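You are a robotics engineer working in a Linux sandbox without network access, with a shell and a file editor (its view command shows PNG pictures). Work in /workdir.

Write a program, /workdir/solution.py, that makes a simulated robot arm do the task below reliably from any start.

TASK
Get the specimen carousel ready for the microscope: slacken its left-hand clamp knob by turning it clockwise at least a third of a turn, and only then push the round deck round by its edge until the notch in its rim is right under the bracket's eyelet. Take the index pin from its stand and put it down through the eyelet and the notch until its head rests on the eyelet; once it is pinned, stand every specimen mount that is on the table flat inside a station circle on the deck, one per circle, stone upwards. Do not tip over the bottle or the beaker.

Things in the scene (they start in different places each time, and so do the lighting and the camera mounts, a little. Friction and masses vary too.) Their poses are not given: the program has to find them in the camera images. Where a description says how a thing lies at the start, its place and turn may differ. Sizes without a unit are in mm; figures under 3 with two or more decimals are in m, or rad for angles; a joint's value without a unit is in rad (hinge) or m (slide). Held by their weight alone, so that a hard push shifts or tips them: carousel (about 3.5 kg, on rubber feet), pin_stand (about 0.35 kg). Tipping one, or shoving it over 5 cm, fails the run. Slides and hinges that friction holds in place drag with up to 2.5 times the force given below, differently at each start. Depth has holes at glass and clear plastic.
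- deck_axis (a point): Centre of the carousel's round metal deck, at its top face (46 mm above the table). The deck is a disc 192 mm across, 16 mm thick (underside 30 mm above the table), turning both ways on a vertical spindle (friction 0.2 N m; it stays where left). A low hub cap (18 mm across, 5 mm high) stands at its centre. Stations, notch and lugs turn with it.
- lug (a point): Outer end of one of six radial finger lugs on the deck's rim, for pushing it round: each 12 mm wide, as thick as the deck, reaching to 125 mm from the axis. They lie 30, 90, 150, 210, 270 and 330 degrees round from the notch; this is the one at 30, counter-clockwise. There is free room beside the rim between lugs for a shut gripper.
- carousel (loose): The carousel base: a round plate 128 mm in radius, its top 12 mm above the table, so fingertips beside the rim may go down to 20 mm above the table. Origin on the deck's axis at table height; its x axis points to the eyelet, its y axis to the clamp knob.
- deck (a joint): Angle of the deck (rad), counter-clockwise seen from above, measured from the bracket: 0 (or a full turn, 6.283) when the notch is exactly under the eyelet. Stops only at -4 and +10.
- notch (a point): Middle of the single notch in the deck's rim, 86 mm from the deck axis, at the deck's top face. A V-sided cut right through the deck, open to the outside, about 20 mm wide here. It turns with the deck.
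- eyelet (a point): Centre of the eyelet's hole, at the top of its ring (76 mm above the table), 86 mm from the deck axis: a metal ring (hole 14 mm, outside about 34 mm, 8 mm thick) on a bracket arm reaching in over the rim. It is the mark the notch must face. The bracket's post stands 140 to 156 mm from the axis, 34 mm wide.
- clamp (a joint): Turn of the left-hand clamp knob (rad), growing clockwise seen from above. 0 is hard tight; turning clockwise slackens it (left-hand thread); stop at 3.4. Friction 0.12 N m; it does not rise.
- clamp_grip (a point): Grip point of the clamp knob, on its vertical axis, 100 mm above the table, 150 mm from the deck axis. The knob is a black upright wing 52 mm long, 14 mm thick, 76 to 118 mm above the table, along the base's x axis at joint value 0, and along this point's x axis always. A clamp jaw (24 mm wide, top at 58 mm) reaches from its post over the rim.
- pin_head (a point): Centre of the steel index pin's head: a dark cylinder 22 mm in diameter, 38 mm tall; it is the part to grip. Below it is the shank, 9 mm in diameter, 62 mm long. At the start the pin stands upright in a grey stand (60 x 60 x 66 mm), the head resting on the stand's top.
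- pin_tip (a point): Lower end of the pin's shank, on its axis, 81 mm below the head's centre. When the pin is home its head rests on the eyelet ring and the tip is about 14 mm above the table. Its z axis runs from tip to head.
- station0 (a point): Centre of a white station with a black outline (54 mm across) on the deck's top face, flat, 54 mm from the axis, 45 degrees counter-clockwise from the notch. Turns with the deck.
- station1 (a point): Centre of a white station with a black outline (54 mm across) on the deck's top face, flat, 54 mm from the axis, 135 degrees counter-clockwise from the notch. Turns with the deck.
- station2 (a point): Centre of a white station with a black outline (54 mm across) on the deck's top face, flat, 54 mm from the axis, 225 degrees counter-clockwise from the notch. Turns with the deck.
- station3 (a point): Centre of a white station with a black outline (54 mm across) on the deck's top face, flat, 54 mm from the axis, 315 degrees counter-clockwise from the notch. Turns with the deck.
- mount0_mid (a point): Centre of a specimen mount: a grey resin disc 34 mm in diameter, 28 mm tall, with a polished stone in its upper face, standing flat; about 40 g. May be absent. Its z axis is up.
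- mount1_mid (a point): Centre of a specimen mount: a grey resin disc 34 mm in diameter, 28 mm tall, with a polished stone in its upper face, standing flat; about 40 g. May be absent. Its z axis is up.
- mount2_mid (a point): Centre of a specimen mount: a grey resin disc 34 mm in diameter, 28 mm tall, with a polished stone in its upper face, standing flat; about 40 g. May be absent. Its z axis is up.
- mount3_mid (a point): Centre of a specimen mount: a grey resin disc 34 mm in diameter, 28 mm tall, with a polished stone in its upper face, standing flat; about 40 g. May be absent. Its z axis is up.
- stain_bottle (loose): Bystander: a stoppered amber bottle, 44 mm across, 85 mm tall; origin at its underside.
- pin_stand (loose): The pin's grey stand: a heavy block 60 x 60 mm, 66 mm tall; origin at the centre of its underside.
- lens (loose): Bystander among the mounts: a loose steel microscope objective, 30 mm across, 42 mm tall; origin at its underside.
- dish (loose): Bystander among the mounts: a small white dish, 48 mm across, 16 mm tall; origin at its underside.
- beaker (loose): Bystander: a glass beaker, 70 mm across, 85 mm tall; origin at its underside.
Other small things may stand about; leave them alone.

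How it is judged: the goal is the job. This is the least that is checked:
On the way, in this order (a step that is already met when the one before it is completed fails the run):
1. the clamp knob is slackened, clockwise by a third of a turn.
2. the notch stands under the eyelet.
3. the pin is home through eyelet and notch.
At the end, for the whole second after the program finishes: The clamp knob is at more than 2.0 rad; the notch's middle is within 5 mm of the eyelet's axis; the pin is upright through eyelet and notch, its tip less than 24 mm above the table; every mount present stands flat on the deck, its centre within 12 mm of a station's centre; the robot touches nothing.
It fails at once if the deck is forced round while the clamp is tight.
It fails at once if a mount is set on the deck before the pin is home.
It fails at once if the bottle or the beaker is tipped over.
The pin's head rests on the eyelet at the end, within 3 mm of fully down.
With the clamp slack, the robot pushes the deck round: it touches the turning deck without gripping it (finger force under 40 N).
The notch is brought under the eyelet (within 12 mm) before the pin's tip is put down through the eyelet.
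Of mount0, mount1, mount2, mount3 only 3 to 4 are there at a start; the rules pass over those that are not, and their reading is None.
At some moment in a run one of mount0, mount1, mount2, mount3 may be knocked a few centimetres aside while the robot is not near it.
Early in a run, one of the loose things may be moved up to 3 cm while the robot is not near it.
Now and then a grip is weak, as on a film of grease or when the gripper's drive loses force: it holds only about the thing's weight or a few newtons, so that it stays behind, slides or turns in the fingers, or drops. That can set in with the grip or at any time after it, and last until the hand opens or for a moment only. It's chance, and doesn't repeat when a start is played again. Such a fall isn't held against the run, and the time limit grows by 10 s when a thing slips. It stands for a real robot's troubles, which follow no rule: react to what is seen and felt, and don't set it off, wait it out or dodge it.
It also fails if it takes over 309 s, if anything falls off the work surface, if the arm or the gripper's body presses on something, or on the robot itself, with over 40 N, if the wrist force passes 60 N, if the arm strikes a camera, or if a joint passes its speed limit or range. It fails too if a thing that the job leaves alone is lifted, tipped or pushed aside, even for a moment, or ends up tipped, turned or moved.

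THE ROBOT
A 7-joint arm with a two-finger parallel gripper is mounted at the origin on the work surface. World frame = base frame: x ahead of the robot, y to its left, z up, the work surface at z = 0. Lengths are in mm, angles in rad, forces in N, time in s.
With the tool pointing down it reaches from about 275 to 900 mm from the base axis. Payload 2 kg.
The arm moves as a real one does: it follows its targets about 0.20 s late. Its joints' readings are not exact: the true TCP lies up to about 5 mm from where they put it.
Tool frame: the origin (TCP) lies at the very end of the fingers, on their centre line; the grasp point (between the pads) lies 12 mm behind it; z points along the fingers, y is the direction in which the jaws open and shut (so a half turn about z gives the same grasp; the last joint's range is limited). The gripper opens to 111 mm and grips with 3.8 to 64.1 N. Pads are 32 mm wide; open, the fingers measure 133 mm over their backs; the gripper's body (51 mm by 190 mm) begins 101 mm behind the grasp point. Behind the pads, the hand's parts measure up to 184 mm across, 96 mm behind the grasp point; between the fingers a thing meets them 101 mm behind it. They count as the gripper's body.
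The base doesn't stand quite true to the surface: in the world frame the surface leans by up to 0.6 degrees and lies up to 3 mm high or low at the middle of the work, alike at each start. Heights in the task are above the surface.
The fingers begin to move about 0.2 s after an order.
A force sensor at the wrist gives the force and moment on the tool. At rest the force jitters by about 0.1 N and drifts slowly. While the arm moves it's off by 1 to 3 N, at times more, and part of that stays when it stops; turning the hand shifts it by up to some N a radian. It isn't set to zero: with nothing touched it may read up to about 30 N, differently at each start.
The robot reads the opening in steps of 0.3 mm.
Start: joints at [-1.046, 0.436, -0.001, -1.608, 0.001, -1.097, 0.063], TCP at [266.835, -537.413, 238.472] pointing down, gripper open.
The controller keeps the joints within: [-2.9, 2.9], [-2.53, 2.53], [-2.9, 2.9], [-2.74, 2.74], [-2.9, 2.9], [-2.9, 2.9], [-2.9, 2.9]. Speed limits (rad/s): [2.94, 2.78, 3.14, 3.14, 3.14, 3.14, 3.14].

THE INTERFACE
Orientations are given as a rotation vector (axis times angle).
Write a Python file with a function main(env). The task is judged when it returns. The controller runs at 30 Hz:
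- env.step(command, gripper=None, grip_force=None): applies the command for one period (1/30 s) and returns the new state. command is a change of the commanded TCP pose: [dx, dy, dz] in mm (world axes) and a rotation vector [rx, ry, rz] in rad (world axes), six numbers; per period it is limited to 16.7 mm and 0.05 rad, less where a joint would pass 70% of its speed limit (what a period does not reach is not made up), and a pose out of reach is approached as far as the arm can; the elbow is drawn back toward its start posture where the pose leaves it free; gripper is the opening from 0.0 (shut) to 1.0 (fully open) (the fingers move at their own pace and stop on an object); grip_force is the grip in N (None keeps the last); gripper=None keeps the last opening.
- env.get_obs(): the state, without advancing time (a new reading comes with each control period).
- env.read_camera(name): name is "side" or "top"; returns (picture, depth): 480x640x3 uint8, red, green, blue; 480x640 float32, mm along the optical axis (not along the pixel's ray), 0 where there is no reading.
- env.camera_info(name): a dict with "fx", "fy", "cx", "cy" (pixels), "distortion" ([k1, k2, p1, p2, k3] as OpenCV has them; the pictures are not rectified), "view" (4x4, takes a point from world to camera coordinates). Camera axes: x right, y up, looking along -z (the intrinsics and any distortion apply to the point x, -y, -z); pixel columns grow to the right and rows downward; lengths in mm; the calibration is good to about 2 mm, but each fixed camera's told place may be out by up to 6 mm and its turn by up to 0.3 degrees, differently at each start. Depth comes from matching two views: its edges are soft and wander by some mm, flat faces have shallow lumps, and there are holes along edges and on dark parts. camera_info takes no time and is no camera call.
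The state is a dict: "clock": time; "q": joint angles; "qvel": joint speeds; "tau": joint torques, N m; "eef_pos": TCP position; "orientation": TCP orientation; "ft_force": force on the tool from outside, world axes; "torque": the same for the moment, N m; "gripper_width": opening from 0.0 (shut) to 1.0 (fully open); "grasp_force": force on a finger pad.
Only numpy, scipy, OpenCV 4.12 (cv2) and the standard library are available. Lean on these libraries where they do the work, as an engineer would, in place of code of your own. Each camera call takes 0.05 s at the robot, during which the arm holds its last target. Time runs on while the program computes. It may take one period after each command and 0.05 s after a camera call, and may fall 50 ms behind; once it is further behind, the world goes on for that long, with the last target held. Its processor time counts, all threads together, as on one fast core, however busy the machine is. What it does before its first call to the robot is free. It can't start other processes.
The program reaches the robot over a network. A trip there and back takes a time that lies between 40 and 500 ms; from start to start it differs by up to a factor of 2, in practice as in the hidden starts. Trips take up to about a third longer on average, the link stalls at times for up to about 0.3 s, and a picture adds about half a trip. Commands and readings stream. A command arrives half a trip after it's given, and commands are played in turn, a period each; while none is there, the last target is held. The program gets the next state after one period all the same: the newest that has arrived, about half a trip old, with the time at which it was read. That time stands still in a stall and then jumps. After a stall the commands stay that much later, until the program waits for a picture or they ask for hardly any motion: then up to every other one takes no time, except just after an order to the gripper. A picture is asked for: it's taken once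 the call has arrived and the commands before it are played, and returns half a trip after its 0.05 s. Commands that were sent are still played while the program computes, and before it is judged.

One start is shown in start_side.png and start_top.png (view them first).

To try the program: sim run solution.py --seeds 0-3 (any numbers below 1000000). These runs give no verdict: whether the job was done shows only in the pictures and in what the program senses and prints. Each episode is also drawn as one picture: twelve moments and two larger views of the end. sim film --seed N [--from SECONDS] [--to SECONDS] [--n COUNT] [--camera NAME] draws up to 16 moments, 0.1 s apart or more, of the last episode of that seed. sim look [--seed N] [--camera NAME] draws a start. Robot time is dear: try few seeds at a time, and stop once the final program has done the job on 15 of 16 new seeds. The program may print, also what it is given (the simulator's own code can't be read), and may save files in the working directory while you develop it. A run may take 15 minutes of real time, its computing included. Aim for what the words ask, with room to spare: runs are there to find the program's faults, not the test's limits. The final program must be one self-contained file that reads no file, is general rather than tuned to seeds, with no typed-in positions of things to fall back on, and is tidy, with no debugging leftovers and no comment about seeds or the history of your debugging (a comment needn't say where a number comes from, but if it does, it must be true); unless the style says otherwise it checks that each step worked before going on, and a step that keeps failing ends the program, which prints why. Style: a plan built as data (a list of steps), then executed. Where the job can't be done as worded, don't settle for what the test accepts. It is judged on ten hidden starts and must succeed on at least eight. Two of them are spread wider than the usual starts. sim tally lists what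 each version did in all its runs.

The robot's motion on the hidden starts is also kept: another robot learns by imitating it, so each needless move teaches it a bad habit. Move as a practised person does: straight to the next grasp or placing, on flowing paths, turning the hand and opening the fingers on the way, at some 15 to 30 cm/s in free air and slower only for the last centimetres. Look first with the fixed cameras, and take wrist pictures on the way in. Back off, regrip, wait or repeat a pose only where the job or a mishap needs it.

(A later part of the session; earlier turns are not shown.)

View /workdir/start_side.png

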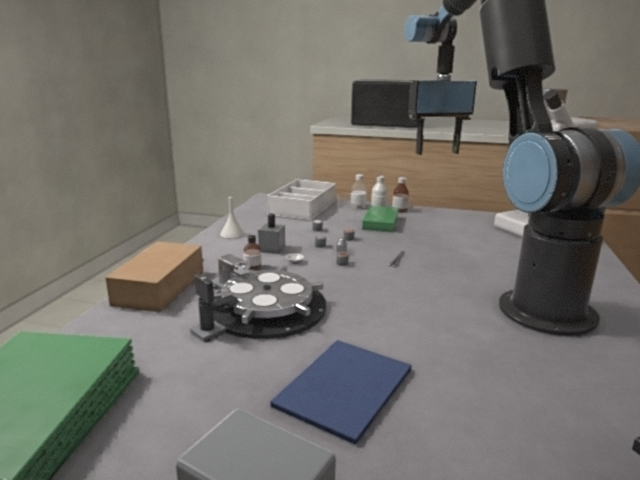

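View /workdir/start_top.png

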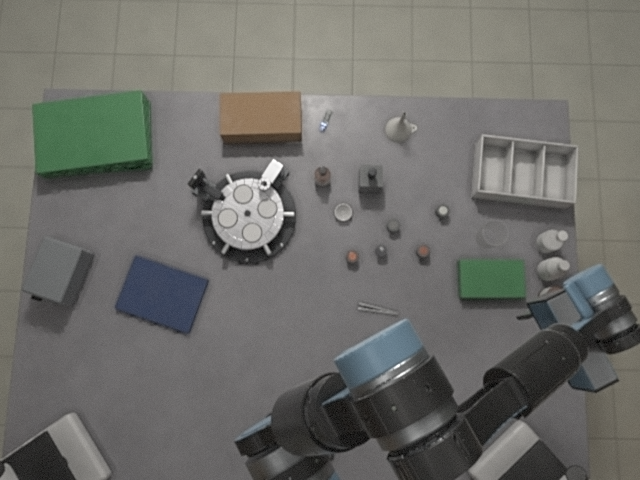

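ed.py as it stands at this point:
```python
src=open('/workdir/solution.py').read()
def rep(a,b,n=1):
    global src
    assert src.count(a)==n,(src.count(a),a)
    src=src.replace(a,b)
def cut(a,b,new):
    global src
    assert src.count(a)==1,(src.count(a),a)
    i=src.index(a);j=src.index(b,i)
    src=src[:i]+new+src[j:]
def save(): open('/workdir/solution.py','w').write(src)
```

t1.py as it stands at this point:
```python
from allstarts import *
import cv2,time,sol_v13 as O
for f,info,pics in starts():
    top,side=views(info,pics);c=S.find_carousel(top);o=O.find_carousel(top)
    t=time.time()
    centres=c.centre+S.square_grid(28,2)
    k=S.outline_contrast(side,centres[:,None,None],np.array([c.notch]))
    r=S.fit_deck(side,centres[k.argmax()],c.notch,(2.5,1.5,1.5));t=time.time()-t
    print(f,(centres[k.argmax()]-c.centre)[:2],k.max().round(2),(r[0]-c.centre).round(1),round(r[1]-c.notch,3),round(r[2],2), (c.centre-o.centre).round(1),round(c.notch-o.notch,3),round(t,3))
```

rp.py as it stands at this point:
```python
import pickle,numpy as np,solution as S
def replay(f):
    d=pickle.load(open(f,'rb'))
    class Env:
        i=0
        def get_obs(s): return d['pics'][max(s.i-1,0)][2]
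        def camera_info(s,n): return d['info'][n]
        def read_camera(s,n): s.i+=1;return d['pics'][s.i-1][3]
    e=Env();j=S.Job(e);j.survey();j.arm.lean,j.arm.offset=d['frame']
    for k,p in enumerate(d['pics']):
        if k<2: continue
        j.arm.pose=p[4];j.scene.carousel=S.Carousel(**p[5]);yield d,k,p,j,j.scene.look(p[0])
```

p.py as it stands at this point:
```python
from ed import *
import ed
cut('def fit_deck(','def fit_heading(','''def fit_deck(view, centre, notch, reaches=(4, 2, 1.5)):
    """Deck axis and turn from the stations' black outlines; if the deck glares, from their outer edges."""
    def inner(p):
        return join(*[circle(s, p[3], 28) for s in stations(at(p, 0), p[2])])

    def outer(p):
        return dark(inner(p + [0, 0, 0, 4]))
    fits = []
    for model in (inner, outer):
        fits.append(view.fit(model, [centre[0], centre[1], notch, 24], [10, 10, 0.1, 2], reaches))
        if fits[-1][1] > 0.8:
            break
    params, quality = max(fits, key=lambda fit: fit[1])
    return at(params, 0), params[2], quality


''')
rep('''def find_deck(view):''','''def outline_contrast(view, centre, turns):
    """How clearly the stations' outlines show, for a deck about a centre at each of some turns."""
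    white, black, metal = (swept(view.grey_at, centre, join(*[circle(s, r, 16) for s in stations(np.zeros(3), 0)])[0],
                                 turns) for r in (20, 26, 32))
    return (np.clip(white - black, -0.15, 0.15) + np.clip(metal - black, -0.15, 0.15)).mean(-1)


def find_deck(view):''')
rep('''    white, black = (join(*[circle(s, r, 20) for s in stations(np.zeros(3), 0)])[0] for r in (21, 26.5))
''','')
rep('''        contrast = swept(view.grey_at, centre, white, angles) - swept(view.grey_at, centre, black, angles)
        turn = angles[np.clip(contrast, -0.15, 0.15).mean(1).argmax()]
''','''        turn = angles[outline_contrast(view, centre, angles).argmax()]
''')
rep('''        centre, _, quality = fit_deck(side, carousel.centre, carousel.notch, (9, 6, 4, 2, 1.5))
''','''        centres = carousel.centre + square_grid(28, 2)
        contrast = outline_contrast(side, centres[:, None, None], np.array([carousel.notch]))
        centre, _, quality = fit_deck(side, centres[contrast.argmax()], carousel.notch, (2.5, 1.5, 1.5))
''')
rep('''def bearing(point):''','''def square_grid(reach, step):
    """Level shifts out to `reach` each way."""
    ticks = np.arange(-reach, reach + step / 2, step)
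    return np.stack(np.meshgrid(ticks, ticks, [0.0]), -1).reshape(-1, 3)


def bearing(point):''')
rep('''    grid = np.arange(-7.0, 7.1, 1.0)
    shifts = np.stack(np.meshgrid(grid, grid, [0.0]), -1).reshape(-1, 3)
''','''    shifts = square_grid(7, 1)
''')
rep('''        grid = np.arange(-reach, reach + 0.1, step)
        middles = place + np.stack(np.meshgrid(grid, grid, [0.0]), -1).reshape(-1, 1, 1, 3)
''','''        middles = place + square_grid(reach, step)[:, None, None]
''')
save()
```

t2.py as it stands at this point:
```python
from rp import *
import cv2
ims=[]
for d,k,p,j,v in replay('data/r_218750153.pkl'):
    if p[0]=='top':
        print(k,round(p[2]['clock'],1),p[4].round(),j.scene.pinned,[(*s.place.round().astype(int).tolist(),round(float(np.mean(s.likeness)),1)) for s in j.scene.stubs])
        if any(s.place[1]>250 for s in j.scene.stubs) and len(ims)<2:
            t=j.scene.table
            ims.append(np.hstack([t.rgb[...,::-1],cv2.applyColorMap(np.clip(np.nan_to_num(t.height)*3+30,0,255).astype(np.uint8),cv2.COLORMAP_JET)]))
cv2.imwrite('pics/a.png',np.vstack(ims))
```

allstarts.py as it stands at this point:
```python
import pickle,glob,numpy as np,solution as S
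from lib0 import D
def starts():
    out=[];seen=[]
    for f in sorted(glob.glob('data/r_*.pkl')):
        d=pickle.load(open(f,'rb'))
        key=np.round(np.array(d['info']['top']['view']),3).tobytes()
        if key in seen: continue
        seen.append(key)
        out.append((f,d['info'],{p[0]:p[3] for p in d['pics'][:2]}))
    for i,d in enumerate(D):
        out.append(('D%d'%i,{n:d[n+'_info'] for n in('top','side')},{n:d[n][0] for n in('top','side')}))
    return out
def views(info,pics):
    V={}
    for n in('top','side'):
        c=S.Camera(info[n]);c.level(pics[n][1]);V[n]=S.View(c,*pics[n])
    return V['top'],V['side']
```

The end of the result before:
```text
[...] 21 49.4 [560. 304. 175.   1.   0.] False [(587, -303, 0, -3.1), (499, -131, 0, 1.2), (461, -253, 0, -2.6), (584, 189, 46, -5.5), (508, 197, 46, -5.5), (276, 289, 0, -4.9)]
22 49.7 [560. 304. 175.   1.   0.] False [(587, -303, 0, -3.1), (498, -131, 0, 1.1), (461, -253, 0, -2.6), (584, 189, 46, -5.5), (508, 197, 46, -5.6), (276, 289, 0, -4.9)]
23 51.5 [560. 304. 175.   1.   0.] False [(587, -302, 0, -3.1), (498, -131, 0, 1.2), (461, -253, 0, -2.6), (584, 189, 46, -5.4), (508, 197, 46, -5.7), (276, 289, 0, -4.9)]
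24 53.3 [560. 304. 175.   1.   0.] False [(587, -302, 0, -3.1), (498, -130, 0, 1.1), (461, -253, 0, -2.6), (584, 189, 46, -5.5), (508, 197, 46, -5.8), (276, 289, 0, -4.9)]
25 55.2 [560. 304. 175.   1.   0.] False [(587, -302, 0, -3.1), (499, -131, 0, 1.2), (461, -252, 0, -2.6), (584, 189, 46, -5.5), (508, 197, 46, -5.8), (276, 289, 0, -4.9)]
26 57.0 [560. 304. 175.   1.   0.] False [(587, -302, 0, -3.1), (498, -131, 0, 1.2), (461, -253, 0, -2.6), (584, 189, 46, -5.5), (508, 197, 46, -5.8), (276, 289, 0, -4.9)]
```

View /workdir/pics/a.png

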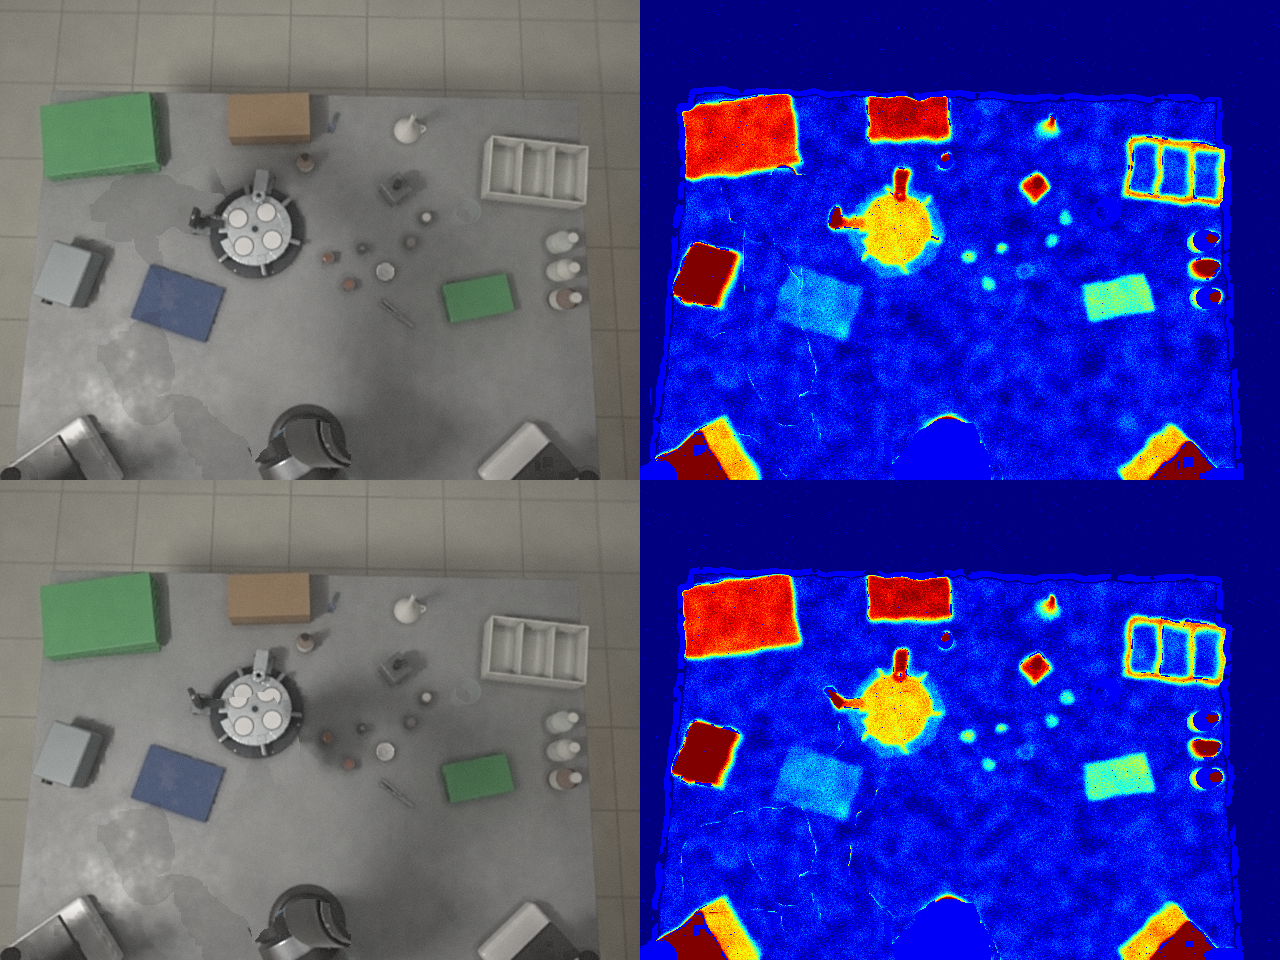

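```bash
cd /workdir && cat > p.py <<'E'
from ed import *
rep('''                                 turns) for r in (20, 26, 32))
    return (np.clip(white - black, -0.15, 0.15) + np.clip(metal - black, -0.15, 0.15)).mean(-1)
''','''                                 turns) for r in (20, 26, 32))
    step = np.clip(white - metal, -0.4, 0.4).mean(-1)
    return abs(step) + 2 * np.clip((white + metal) / 2 - black, -0.15, 0.15).mean(-1)
''')
save()
E
python p.py; python t1.py
cat > t2.py <<'E'
from rp import *
import cv2
np.set_printoptions(linewidth=200,precision=0,suppress=True)
for d,k,p,j,v in replay('data/r_218750153.pkl'):
    if k==3:
        t=j.scene.table;P=np.array([276,289,28.]);print(t.camera.project(P))
        print(S.ring_heights(t,P,(0,2,5,8,11,14,17,20,24,28),12))
        u,w=t.camera.project(P).astype(int)
        print(t.height[w-8:w+9,u-8:u+9]);print(j.scene.unseen[w-8:w+9,u-8:u+9]*1)
        break
E
python t2.py
```

```text
data/r_216364680.pkl [ 2. -8.] 0.42 [ 1.9 -2.5  0. ] 0.005 0.86 [0. 0. 0.] 0.0 0.038
data/r_216369253.pkl [6. 0.] 0.49 [6.2 0.3 0. ] 0.006 0.98 [0. 0. 0.] 0.0 0.034
data/r_216371465.pkl [2. 4.] 0.36 [2.8 3.2 0. ] 0.001 0.77 [0. 0. 0.] 0.0 0.039
data/r_216596100.pkl [2. 0.] 0.52 [ 1.9 -0.7  0. ] 0.002 0.99 [0. 0. 0.] 0.0 0.031
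data/r_216936705.pkl [0. 8.] 0.42 [0.9 6.5 0. ] -0.005 0.78 [0. 0. 0.] 0.0 0.049
data/r_216978740.pkl [ 4. -2.] 0.52 [ 4.  -2.3  0. ] 0.004 0.89 [-0.  0.  0.] 0.0 0.039
data/r_217012486.pkl [-2. -4.] 0.43 [-2.7 -3.2  0. ] 0.001 0.82 [0. 0. 0.] 0.0 0.04
data/r_218509366.pkl [ 4. -2.] 0.32 [ 3.  -1.2  0. ] 0.012 0.96 [-0.  0.  0.] 0.0 0.046
data/r_218594583.pkl [0. 2.] 0.47 [0.4 2.8 0. ] 0.005 0.88 [ 0. -0.  0.] 0.0 0.035
data/r_218606949.pkl [ 0. -2.] 0.31 [-0.8 -2.4  0. ] -0.002 0.81 [0. 0. 0.] 0.0 0.045
data/r_218618961.pkl [14. -4.] 0.49 [14.7 -6.6  0. ] 0.001 0.98 [0. 0. 0.] 0.0 0.037
data/r_218636035.pkl [ 6. -8.] 0.46 [ 7.3 -8.9  0. ] 0.001 0.79 [-0. -0.  0.] 0.0 0.052
data/r_218645192.pkl [-8. -4.] 0.51 [-6.7 -6.5  0. ] 0.0 0.97 [0. 0. 0.] 0.0 0.04
data/r_218730179.pkl [6. 2.] 0.33 [7.3 2.5 0. ] 0.008 0.86 [0. 0. 0.] 0.0 0.041
data/r_218750153.pkl [ 6. -6.] 0.46 [ 7.7 -9.   0. ] 0.0 0.86 [-0. -0.  0.] 0.0 0.034
D0 [  6. -14.] 0.34 [  5.8 -14.1   0. ] 0.0 0.75 [0. 0. 0.] -0.0 0.042
D1 [-6. -6.] 0.58 [-5.4 -6.   0. ] 0.002 0.99 [-0. -0.  0.] 0.0 0.034
D2 [2. 6.] 0.36 [2.5 3.8 0. ] 0.001 0.76 [0. 0. 0.] 0.0 0.041
D3 [ 2. -2.] 0.42 [ 1.9 -2.3  0. ] 0.005 0.84 [0. 0. 0.] 0.0 0.032
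D4 [2. 0.] 0.52 [ 1.9 -0.7  0. ] 0.002 0.99 [0. 0. 0.] 0.0 0.033
D5 [6. 0.] 0.49 [6.2 0.3 0. ] 0.006 0.98 [0. 0. 0.] 0.0 0.034
D6 [ 4. -2.] 0.52 [ 4.1 -2.3  0. ] 0.002 0.88 [-0.  0.  0.] 0.0 0.036
D7 [0. 8.] 0.42 [0.9 6.5 0. ] -0.005 0.78 [0. 0. 0.] 0.0 0.043
[200. 330.]
[[25. 25. 25. 25. 25. 25. 25. 25. 25. 25. 25. 25.]
 [26. 26. 20. 20. 20. 21. 21. 21. 21. 21. 21. 26.]
 [21. 19. 20. 24. 12. 14. 16. 22. 19. 15. 22. 18.]
 [23. 18. 19. 21. 15. 13. 10. 18. 22. 20. 15. 27.]
 [17. 17. 18. 21. 14. 17. 14. 24. 26. 19. 19. 17.]
 [17. 19. 16. 10.  4. 17. 15. 18. 21. 20. 19. 19.]
 [20. 13. 16. 14. 13. 12. 11. 12. 16. 18. 16. 17.]
 [11. 11. 20. 20. 12.  7. nan  9. 11. 14. 17. 17.]
 [15.  8. 18.  5.  9.  8. 12.  8.  6.  4. 16. 10.]
 [10. 11. 20. 16.  8. -0.  2.  2.  6.  2.  4. 14.]]
[[17. 15. 14. 11. 14. 17. 15. 16. 15. 18. 21. 15. 12. 13. 14. 16. 18.]
 [14. 13. 15. 18.  8. 12. 12. 12. 11. 12. 15. 21. 13. 10. 20. 12. 11.]
 [10. 15. 17. 17. 15. 11. 18.  8. 20. 19. 15. 19. 17. 14. 18. 10. 10.]
 [13. 15. 13. 15. 18. 13. 13. 21. 17. 19. 12. 16. 17. 20. 13. 18. 12.]
 [18.  7. 18. 12. 12. 14. 19. 16. 15. 17. 23. 19. 19. 17. 11. 15. 16.]
 [11. 18. 20. 19. 16. 21. 17. 17. 17. 14. 17. 17. 13. 14. 22. 17. 17.]
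 [ 5. 12. 11. 16. 16.  7. 17. 18. 23. 18. 27. 15. 19. 19. 16.  9. 11.]
 [11. 14. 14. 22. 18. 19. 23. 19. 21. 18. 24. 15. 19. 21. 25. 11. 13.]
 [17. 16. 14. 19. 15. 10. 20. 19. 26. 26. 22. 19. 14. 20. 16. 16. 15.]
 [20. 14. 16. 10. 21. 21. 24. 20. 25. 21. 15. 20. 19. 20. 15. 18. 14.]
 [10. 18.  7. 13. 16. 15. 12. 19. 21. 21. 19. 26. 16. 17. 15. 19.  8.]
 [ 9. 18. 14. 22. 14. 18. 20. 14. 16. 22. 21. 22. 26. 20. 17. 19. 12.]
 [10.  9. 13.  4. 14.  7. 13. 18. 10. 18. 20. 22. 19. 21. 16. 16. 12.]
 [ 9. 12.  9. 10. 14. 11. 17. 18. 14. 14. 24. 20. 22. 15. 11. 10.  5.]
 [14. 15.  9. 16. 17. 17. 19. 19. 15. 19. 18. 14. 18. 12. 16. 12.  6.]
 [11.  5. 15. 13. 12. 16. 16. 18. 18. 14. 18. 12. 24. 13. 16. 11.  6.]
 [ 5.  4.  7. 13.  7. 13.  9. 20. 11. 12. 19.  8.  9.  9. 13.  7.  8.]]
[[0 0 0 0 0 0 0 0 0 0 0 0 0 0 0 0 0]
 [0 0 0 0 0 0 0 0 0 0 0 0 0 0 0 0 0]
 [0 0 0 0 0 0 0 0 0 0 0 0 0 0 0 0 0]
 [0 0 0 0 0 0 0 0 0 0 0 0 0 0 0 0 0]
 [0 0 0 0 0 0 0 0 0 0 0 0 0 0 0 0 0]
 [0 0 0 0 0 0 0 0 0 0 0 0 0 0 0 0 0]
 [0 0 0 0 0 0 0 0 0 0 0 0 0 0 0 0 0]
 [0 0 0 0 0 0 0 0 0 0 0 0 0 0 0 0 0]
 [0 0 0 0 0 0 0 0 0 0 0 0 0 0 0 0 0]
 [0 0 0 0 0 0 0 0 0 0 0 0 0 0 0 0 0]
 [0 0 0 0 0 0 0 0 0 0 0 0 0 0 0 0 0]
 [0 0 0 0 0 0 0 0 0 0 0 0 0 0 0 0 0]
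 [0 0 0 0 0 0 0 0 0 0 0 0 0 0 0 0 0]
 [0 0 0 0 0 0 0 0 0 0 0 0 0 0 0 0 0]
 [0 0 0 0 0 0 0 0 0 0 0 0 0 0 0 0 0]
 [0 0 0 0 0 0 0 0 0 0 0 0 0 0 0 0 0]
 [0 0 0 0 0 0 0 0 0 0 0 0 0 0 0 0 0]]
```

```bash
cd /workdir && cat > t2.py <<'E'
from rp import *
import cv2,glob
np.set_printoptions(linewidth=200,precision=2,suppress=True)
rows=[]
om=S.measure_stub
def feats(view,P):
    fl=P[2];top=S.at(P,fl+28)
    ar=S.ring_heights(view,P,(28,32,36));g=ar[abs(ar-fl)<9];g=np.median(g) if len(g)>24 else fl
    crown=np.nanmean(S.ring_heights(view,top,(2,5),12))
    moat=np.nanmean(S.ring_heights(view,S.at(P,fl+14),(25,28,31)),0)
    rim=np.median(view.tone_at(S.circle(top,14.5,16)[0]),0)
    return [crown-g,crown-np.nanmedian(moat),np.nanpercentile(moat,70)-g,rim[0]-rim[2],rim[1]-(rim[0]+rim[2])/2]
for f in sorted(glob.glob('data/r_*.pkl')):
    try:
        acc={}
        for d,k,p,j,v in replay(f):
            if p[0]=='top':
                for s in j.scene.stubs:
                    if j.scene.in_sight(s.place):
                        key=next((q for q in acc if np.hypot(q[0]-s.place[0],q[1]-s.place[1])<10),tuple(s.place.round().astype(int).tolist()))
                        acc.setdefault(key,[]).append(feats(j.scene.table,s.place)+[s.likeness[0]])
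        print(f)
        for q,a in acc.items():
            a=np.array(a);print('  ',q,len(a),'min',a.min(0)[:2],'mean',a.mean(0),'max',a.max(0)[2].round(1))
    except Exception as e: print(f,repr(e))
E
python t2.py 2>/dev/null
```

```text
data/r_216364680.pkl
   (637, -8, 0) 4 min [25.05 24.9 ] mean [26.72 25.7   3.03  0.03  0.01 -2.47] max 3.9
   (544, -168, 0) 8 min [24.31 23.28] mean [25.73 25.79  1.6   0.12 -0.02 -6.53] max 2.9
   (496, -49, 0) 6 min [25.91 24.75] mean [27.46 26.55  2.87  0.1  -0.01 -6.  ] max 4.3
   (473, -123, 0) 8 min [27.84 26.24] mean [29.19 28.6   2.36  0.03  0.01 -2.36] max 3.4
   (425, -205, 0) 13 min [34.08 34.28] mean [38.   37.57  1.67  0.01 -0.01  3.55] max 2.8
   (490, 185, 46) 3 min [24.34 24.27] mean [24.67 24.35  1.63  0.03  0.02 -3.16] max 2.2
   (564, 179, 46) 2 min [25.75 24.66] mean [26.19 25.43  2.17  0.12 -0.01 -6.39] max 2.3
   (559, 100, 46) 1 min [28.46 27.5 ] mean [28.46 27.5   2.48  0.04  0.01 -1.7 ] max 2.5
   (485, 108, 46) 1 min [27.73 27.11] mean [27.73 27.11  2.59  0.13 -0.02 -5.91] max 2.6
data/r_216369253.pkl
   (546, -202, 0) 4 min [24.46 24.26] mean [26.22 25.64  2.58  0.14 -0.02 -6.45] max 3.9
   (467, -97, 0) 10 min [30.9  29.19] mean [33.92 33.52  2.04  0.01  0.    2.62] max 2.9
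   (464, -199, 0) 5 min [21.68 22.1 ] mean [23.07 23.35  1.55  0.05  0.01 -3.28] max 2.2
   (465, -285, 0) 9 min [23.63 23.95] mean [25.92 25.58  1.96  0.1  -0.02 -6.51] max 3.0
   (533, 188, 46) 2 min [24.85 25.53] mean [27.01 26.87  1.26  0.14 -0.02 -6.46] max 2.4
   (595, 145, 46) 2 min [26.52 25.39] mean [27.96 26.    3.25  0.07  0.01 -2.17] max 4.3
   (556, 84, 46) 2 min [27.7  26.72] mean [28.72 27.71  1.97  0.14 -0.02 -5.82] max 2.3
data/r_216371465.pkl
   (565, -153, 0) 5 min [21.73 21.25] mean [24.12 23.95  1.65  0.1  -0.02 -6.86] max 1.8
   (523, -390, 0) 9 min [24.66 25.33] mean [27.39 27.41  2.1   0.1  -0.02 -6.26] max 4.2
   (506, -68, 0) 4 min [22.51 21.42] mean [26.35 25.89  1.86  0.03  0.   -2.93] max 2.8
   (472, -303, 0) 8 min [26.34 24.42] mean [28.11 27.14  3.37  0.03  0.   -2.1 ] max 5.3
   (459, -369, 0) 11 min [32.63 33.04] mean [35.89 35.66  1.78  0.01 -0.    3.06] max 3.0
   (542, -84, 0) 1 min [31.13 29.28] mean [31.13 29.28  3.49  0.11 -0.02 -5.18] max 3.5
   (626, 221, 46) 4 min [22.63 23.93] mean [26.02 26.59  0.66  0.04  0.01 -2.81] max 1.6
   (550, 209, 46) 3 min [27.26 27.07] mean [27.87 27.33  1.59  0.15 -0.02 -5.88] max 2.0
   (627, 140, 46) 2 min [23.31 23.23] mean [25.6  24.99  3.84  0.05  0.01 -2.92] max 5.4
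   (562, 130, 46) 1 min [28.07 27.19] mean [28.07 27.19  2.74  0.1  -0.01 -5.98] max 2.7
data/r_216596100.pkl
   (641, -43, 0) 4 min [21.67 23.13] mean [25.93 26.04  1.84  0.06 -0.   -2.72] max 2.7
   (611, -312, 0) 14 min [23.79 23.36] mean [26.34 25.12  2.78  0.04 -0.   -3.11] max 4.6
   (531, 7, 0) 12 min [31.36 31.64] mean [35.59 35.62  1.56  0.03  0.    1.96] max 4.2
   (475, -279, 0) 8 min [23.1  21.74] mean [26.   26.04  1.87  0.14 -0.03 -6.43] max 3.3
   (460, -216, 0) 7 min [25.79 25.67] mean [28.91 28.09  2.29  0.12 -0.02 -5.66] max 3.4
   (562, 70, 12) 1 min [19.82 23.35] mean [19.82 23.35  1.38  0.02 -0.    0.17] max 1.4
   (542, 239, 46) 7 min [28.22 24.97] mean [29.72 27.38  3.78  0.06 -0.   -1.75] max 6.1
   (583, 241, 46) 1 min [25.62 22.07] mean [25.62 22.07  7.01  0.15 -0.03 -6.48] max 7.0
   (576, 138, 46) 3 min [28.58 27.35] mean [29.4  28.31  2.5   0.13 -0.02 -5.75] max 4.0
   (510, 169, 46) 4 min [30.02 27.15] mean [31.07 29.78  2.58  0.14 -0.02 -5.08] max 4.0
   (605, 207, 46) 1 min [28.55 27.74] mean [28.55 27.74  4.32  0.05  0.   -2.54] max 4.3
data/r_216936705.pkl
   (602, -3, 0) 4 min [23.3  23.94] mean [25.81 25.48  1.72  0.04  0.01 -3.06] max 2.2
   (534, -42, 0) 5 min [26.88 26.06] mean [29.76 28.86  2.58  0.04  0.01 -2.25] max 3.5
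   (510, -201, 0) 14 min [30.79 31.08] mean [36.12 35.1   3.12  0.04  0.    3.02] max 4.9
   (470, -249, 0) 3 min [23.59 22.19] mean [24.76 24.3   2.06  0.11 -0.02 -6.7 ] max 3.9
   (444, -144, 0) 14 min [27.29 25.38] mean [29.36 28.22  2.64  0.12 -0.01 -5.63] max 4.7
   (477, -193, 0) 11 min [23.8  23.35] mean [25.86 25.46  2.58  0.12 -0.02 -6.44] max 5.7
   (659, -100, 0) 8 min [25.53 24.11] mean [26.62 25.79  2.52  0.03  0.01 -1.73] max 3.7
   (674, -109, 0) 1 min [28.95 26.75] mean [28.95 26.75  3.77  0.02  0.01 -0.41] max 3.8
   (572, 184, 46) 1 min [15.45 15.  ] mean [15.45 15.    4.84  0.05  0.   -3.21] max 4.8
   (535, -7, 0) 1 min [24.32 25.02] mean [24.32 25.02  0.94  0.02  0.01 -4.08] max 0.9
   (516, 14, 0) 1 min [24.7  24.76] mean [24.7  24.76  1.54  0.04  0.   -3.13] max 1.5
   (574, 138, 46) 1 min [27.13 25.56] mean [27.13 25.56  4.54  0.04  0.   -3.07] max 4.5
   (568, 127, 46) 1 min [30.45 30.  ] mean [30.45 30.    2.95  0.06  0.   -1.75] max 2.9
data/r_216978740.pkl
   (525, -28, 0) 8 min [35.94 36.13] mean [38.33 37.91  2.26  0.01 -0.01  3.74] max 3.9
   (454, -23, 0) 8 min [25.18 23.88] mean [29.13 27.97  2.84  0.11 -0.03 -5.66] max 4.5
   (431, -243, 0) 8 min [25.97 26.14] mean [27.42 27.26  1.75  0.1  -0.02 -6.  ] max 3.4
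   (422, -409, 0) 8 min [26.04 23.71] mean [27.66 26.51  2.7   0.03 -0.   -2.37] max 4.6
   (398, -179, 0) 8 min [25.29 24.36] mean [28.17 27.15  2.47  0.02 -0.   -2.57] max 3.2
   (719, 46, 0) 1 min [17.25 14.86] mean [17.25 14.86  6.76  0.   -0.01 -1.38] max 6.8
data/r_217012486.pkl
   (554, -176, 0) 8 min [24.46 23.61] mean [27.72 26.4   3.62  0.02  0.01 -2.57] max 5.6
   (462, -77, 0) 3 min [25.81 25.22] mean [26.32 26.02  1.7   0.1  -0.01 -6.45] max 2.8
   (450, -215, 0) 8 min [25.75 26.16] mean [27.93 27.46  1.96  0.04  0.01 -2.47] max 2.8
   (350, -414, 0) 8 min [35.89 35.42] mean [38.62 38.27  2.15 -0.    0.01  3.38] max 3.2
   (467, -5, 0) 5 min [28.96 26.88] mean [30.24 29.19  2.34  0.1  -0.01 -5.6 ] max 3.5
   (614, -8, 0) 3 min [17.94 15.63] mean [18.71 17.3   2.87  0.01  0.01 -1.61] max 4.5
data/r_217650214.pkl
   (554, -176, 0) 9 min [25.08 23.83] mean [27.85 26.57  4.47  0.03  0.01 -2.77] max 6.6
   (462, -77, 0) 3 min [23.7  24.17] mean [25.75 25.3   1.56  0.09 -0.01 -6.39] max 2.5
   (450, -215, 0) 11 min [25.44 23.66] mean [28.19 27.31  2.03  0.03  0.01 -2.12] max 3.7
   (350, -414, 0) 14 min [35.02 34.38] mean [38.3  37.59  2.39 -0.    0.01  3.4 ] max 3.6
   (612, -6, 0) 1 min [18.22 16.3 ] mean [18.22 16.3   2.99  0.01  0.01 -2.33] max 3.0
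   (467, -5, 0) 3 min [27.61 27.65] mean [29.5  28.62  1.64  0.1  -0.01 -5.51] max 2.9
   (529, 273, 46) 2 min [27.47 25.33] mean [27.62 25.83  3.35  0.1  -0.   -6.05] max 4.5
   (471, 223, 46) 3 min [27.03 25.03] mean [27.52 26.13  3.1   0.06  0.02 -2.39] max 3.4
   (580, 214, 46) 1 min [25.97 25.67] mean [25.97 25.67  3.13  0.05  0.01 -3.04] max 3.1
data/r_217729378.pkl
   (602, -3, 0) 4 min [24.   21.56] mean [25.74 24.89  2.66  0.04  0.01 -2.82] max 4.5
   (534, -42, 0) 7 min [28.17 26.3 ] mean [30.12 28.88  2.51  0.04  0.01 -2.04] max 3.4
   (510, -201, 0) 9 min [32.22 31.17] mean [35.61 34.76  2.68  0.04  0.    3.01] max 6.2
   (470, -249, 0) 3 min [24.6 24.9] mean [24.89 24.96  1.14  0.11 -0.02 -6.46] max 1.2
   (444, -144, 0) 9 min [28.56 25.83] mean [29.92 28.47  3.26  0.12 -0.01 -5.54] max 4.7
   (477, -193, 0) 6 min [20.16 20.2 ] mean [23.77 24.01  1.87  0.12 -0.02 -6.81] max 2.8
   (578, 7, 0) 3 min [23.69 22.64] mean [25.94 24.94  3.49  0.02  0.01 -3.22] max 4.4
data/r_218288431.pkl
   (602, -3, 0) 5 min [24.28 23.43] mean [26.98 25.83  2.37  0.04  0.01 -2.69] max 3.4
   (534, -42, 0) 7 min [29.22 27.38] mean [30.15 28.43  3.22  0.04  0.01 -2.08] max 4.0
   (510, -201, 0) 9 min [33.8  33.48] mean [35.31 34.67  2.47  0.04  0.    2.91] max 4.7
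   (470, -249, 0) 3 min [24.6  24.34] mean [24.83 24.88  2.23  0.11 -0.02 -6.81] max 2.8
   (444, -144, 0) 9 min [25.91 25.35] mean [28.77 27.88  2.36  0.12 -0.01 -5.66] max 4.7
   (477, -193, 0) 6 min [22.89 22.62] mean [24.87 24.57  2.89  0.12 -0.02 -6.58] max 4.0
   (587, -35, 0) 1 min [26.51 23.25] mean [26.51 23.25  5.    0.03  0.01 -2.57] max 5.0
   (375, -70, 0) 1 min [25.94 24.68] mean [25.94 24.68  2.17  0.02  0.01 -3.84] max 2.2
data/r_218509366.pkl TypeError('solution.Carousel() argument after ** must be a mapping, not NoneType')
data/r_218594583.pkl
   (521, -142, 0) 4 min [22.45 23.2 ] mean [24.51 24.51  1.51  0.1  -0.03 -6.81] max 2.6
   (497, -328, 0) 2 min [30.15 28.56] mean [30.34 29.4   2.26  0.03 -0.   -2.28] max 2.8
   (465, 13, 0) 7 min [31.41 30.69] mean [33.87 33.39  2.17 -0.   -0.01  3.42] max 3.7
   (423, -247, 0) 6 min [20.2  20.84] mean [23.47 23.73  1.47  0.14 -0.03 -7.09] max 2.6
   (542, -336, 0) 6 min [24.41 24.41] mean [27.07 26.44  2.23  0.03 -0.   -2.91] max 3.4
   (500, 228, 46) 3 min [28.9  28.08] mean [29.7  29.05  2.17  0.11 -0.03 -5.63] max 3.3
   (575, 217, 46) 2 min [26.48 25.89] mean [26.8  27.29  2.02  0.11 -0.02 -6.2 ] max 2.6
   (492, 152, 46) 1 min [29.7  28.79] mean [29.7  28.79  4.09  0.04  0.   -2.2 ] max 4.1
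data/r_218606949.pkl TypeError('solution.Carousel() argument after ** must be a mapping, not NoneType')
data/r_218618961.pkl
   (508, -218, 0) 3 min [25.6  25.24] mean [27.11 27.17  1.67  0.05  0.02 -2.55] max 2.7
   (482, -403, 0) 11 min [34.07 34.65] mean [36.46 36.36  1.48  0.04  0.02  3.34] max 2.8
   (414, -211, 0) 4 min [28.41 26.22] mean [28.82 28.08  1.82  0.06  0.01 -2.1 ] max 3.1
   (404, -403, 0) 9 min [21.83 21.62] mean [24.5  24.64  1.74  0.13 -0.01 -6.64] max 4.1
   (349, -313, 0) 8 min [25.98 25.03] mean [27.12 26.7   1.95  0.13 -0.01 -6.29] max 3.3
   (560, -205, 0) 2 min [25.94 27.  ] mean [26.44 27.18  1.05  0.05  0.02 -3.18] max 2.1
   (473, 78, 46) 3 min [26.71 25.93] mean [28.08 27.32  2.41  0.07  0.01 -2.09] max 3.1
   (416, 30, 46) 3 min [24.23 23.76] mean [25.45 24.93  2.12  0.06  0.01 -3.15] max 2.8
   (524, 23, 46) 2 min [28.54 27.85] mean [29.7  27.91  3.23  0.12 -0.01 -5.75] max 4.8
   (466, -28, 46) 1 min [26.92 26.21] mean [26.92 26.21  3.19  0.14 -0.01 -6.39] max 3.2
data/r_218636035.pkl
   (609, -144, 0) 6 min [24.16 25.1 ] mean [26.83 26.45  2.12  0.04 -0.   -2.64] max 3.1
   (561, -23, 0) 4 min [26.82 25.73] mean [28.51 27.66  2.24  0.14 -0.03 -5.79] max 3.2
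   (452, -194, 0) 14 min [35.81 34.93] mean [37.87 37.03  2.14  0.04 -0.    3.58] max 3.7
   (395, -219, 0) 10 min [22.66 21.57] mean [26.13 25.93  2.02  0.11 -0.02 -6.46] max 3.7
   (474, 204, 46) 1 min [30.96 30.35] mean [30.96 30.35  3.63  0.11 -0.01 -5.01] max 3.6
   (445, 232, 46) 1 min [30.4  31.66] mean [30.4  31.66  2.13  0.11 -0.02 -5.18] max 2.1
   (414, 157, 46) 3 min [22.31 22.66] mean [24.73 23.95  1.65  0.04  0.01 -3.4 ] max 2.4
   (519, 144, 46) 1 min [23.64 23.81] mean [23.64 23.81  1.24  0.11 -0.01 -6.97] max 1.2
data/r_218645192.pkl
   (538, -369, 0) 14 min [34.44 32.84] mean [36.63 36.08  2.08  0.    0.02  3.23] max 4.4
   (518, -275, 0) 7 min [26.18 25.5 ] mean [28.14 27.51  1.84  0.02  0.01 -2.77] max 3.2
   (476, -211, 0) 6 min [28.3  27.56] mean [29.78 29.    2.36  0.08 -0.01 -5.48] max 3.4
   (418, -157, 0) 5 min [22.12 21.17] mean [23.49 22.64  2.01  0.03  0.01 -3.48] max 3.8
   (318, -309, 0) 13 min [23.33 22.95] mean [25.69 25.53  1.69  0.12 -0.02 -6.52] max 2.9
   (556, 98, 46) 1 min [24.07 25.68] mean [24.07 25.68  0.1   0.08 -0.02 -6.59] max 0.1
   (484, 120, 46) 3 min [24.93 25.51] mean [26.58 27.41  0.63  0.04  0.01 -2.54] max 1.6
   (439, 56, 46) 4 min [26.67 24.77] mean [29.76 28.17  2.95  0.04  0.   -2.03] max 3.2
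   (548, 74, 46) 2 min [26.86 24.82] mean [26.91 25.88  3.67  0.1  -0.01 -6.26] max 4.4
   (503, 11, 46) 1 min [24.23 23.58] mean [24.23 23.58  1.4   0.12 -0.02 -6.84] max 1.4
data/r_218730179.pkl
   (565, -179, 0) 5 min [22.57 22.44] mean [24.76 24.87  2.05  0.1  -0.   -6.58] max 2.8
   (544, -371, 0) 9 min [22.92 22.6 ] mean [24.26 24.58  1.62  0.03  0.02 -3.45] max 2.9
   (524, -119, 0) 4 min [27.28 27.48] mean [28.93 28.28  3.33  0.12 -0.   -5.74] max 5.7
   (486, -282, 0) 8 min [27.12 26.44] mean [28.44 27.94  1.84  0.03  0.02 -2.31] max 2.9
   (427, -205, 0) 11 min [35.34 35.57] mean [36.89 37.13  1.66  0.01  0.03  2.73] max 3.3
   (610, 250, 46) 4 min [23.79 23.51] mean [25.   24.69  1.51  0.11 -0.01 -6.57] max 2.8
   (535, 256, 46) 3 min [26.62 25.31] mean [28.21 26.69  3.32  0.11 -0.01 -5.86] max 4.0
   (606, 175, 46) 2 min [23.1  23.32] mean [25.14 24.32  2.02  0.04  0.01 -2.93] max 2.6
   (531, 179, 46) 1 min [27.39 26.11] mean [27.39 26.11  3.05  0.04  0.01 -3.05] max 3.1
data/r_218750153.pkl
   (587, -302, 0) 20 min [20.99 21.93] mean [25.66 25.67  1.52  0.03  0.01 -3.07] max 2.8
   (518, -260, 0) 6 min [24.15 23.99] mean [25.79 25.93  1.41  0.03  0.   -3.14] max 1.9
   (498, -130, 0) 18 min [29.78 29.29] mean [33.48 33.49  1.18  0.01  0.    1.17] max 2.3
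   (473, -38, 0) 5 min [30.41 28.78] mean [32.4  31.16  3.75  0.09 -0.01 -4.95] max 6.1
   (402, -95, 0) 7 min [25.34 25.22] mean [27.98 27.43  1.99  0.1  -0.02 -6.07] max 2.8
   (276, 289, 0) 1 min [19.15 11.48] mean [19.15 11.48  9.74 -0.3  -0.05 -4.91] max 9.7
   (462, -253, 0) 14 min [25.15 24.16] mean [27.91 26.92  2.36  0.03  0.01 -2.64] max 4.1
   (584, 189, 46) 12 min [27.51 26.55] mean [29.53 28.14  3.24  0.09 -0.01 -5.49] max 5.1
   (508, 197, 46) 11 min [25.51 25.65] mean [28.62 27.88  2.25  0.1  -0.02 -5.75] max 4.4
```

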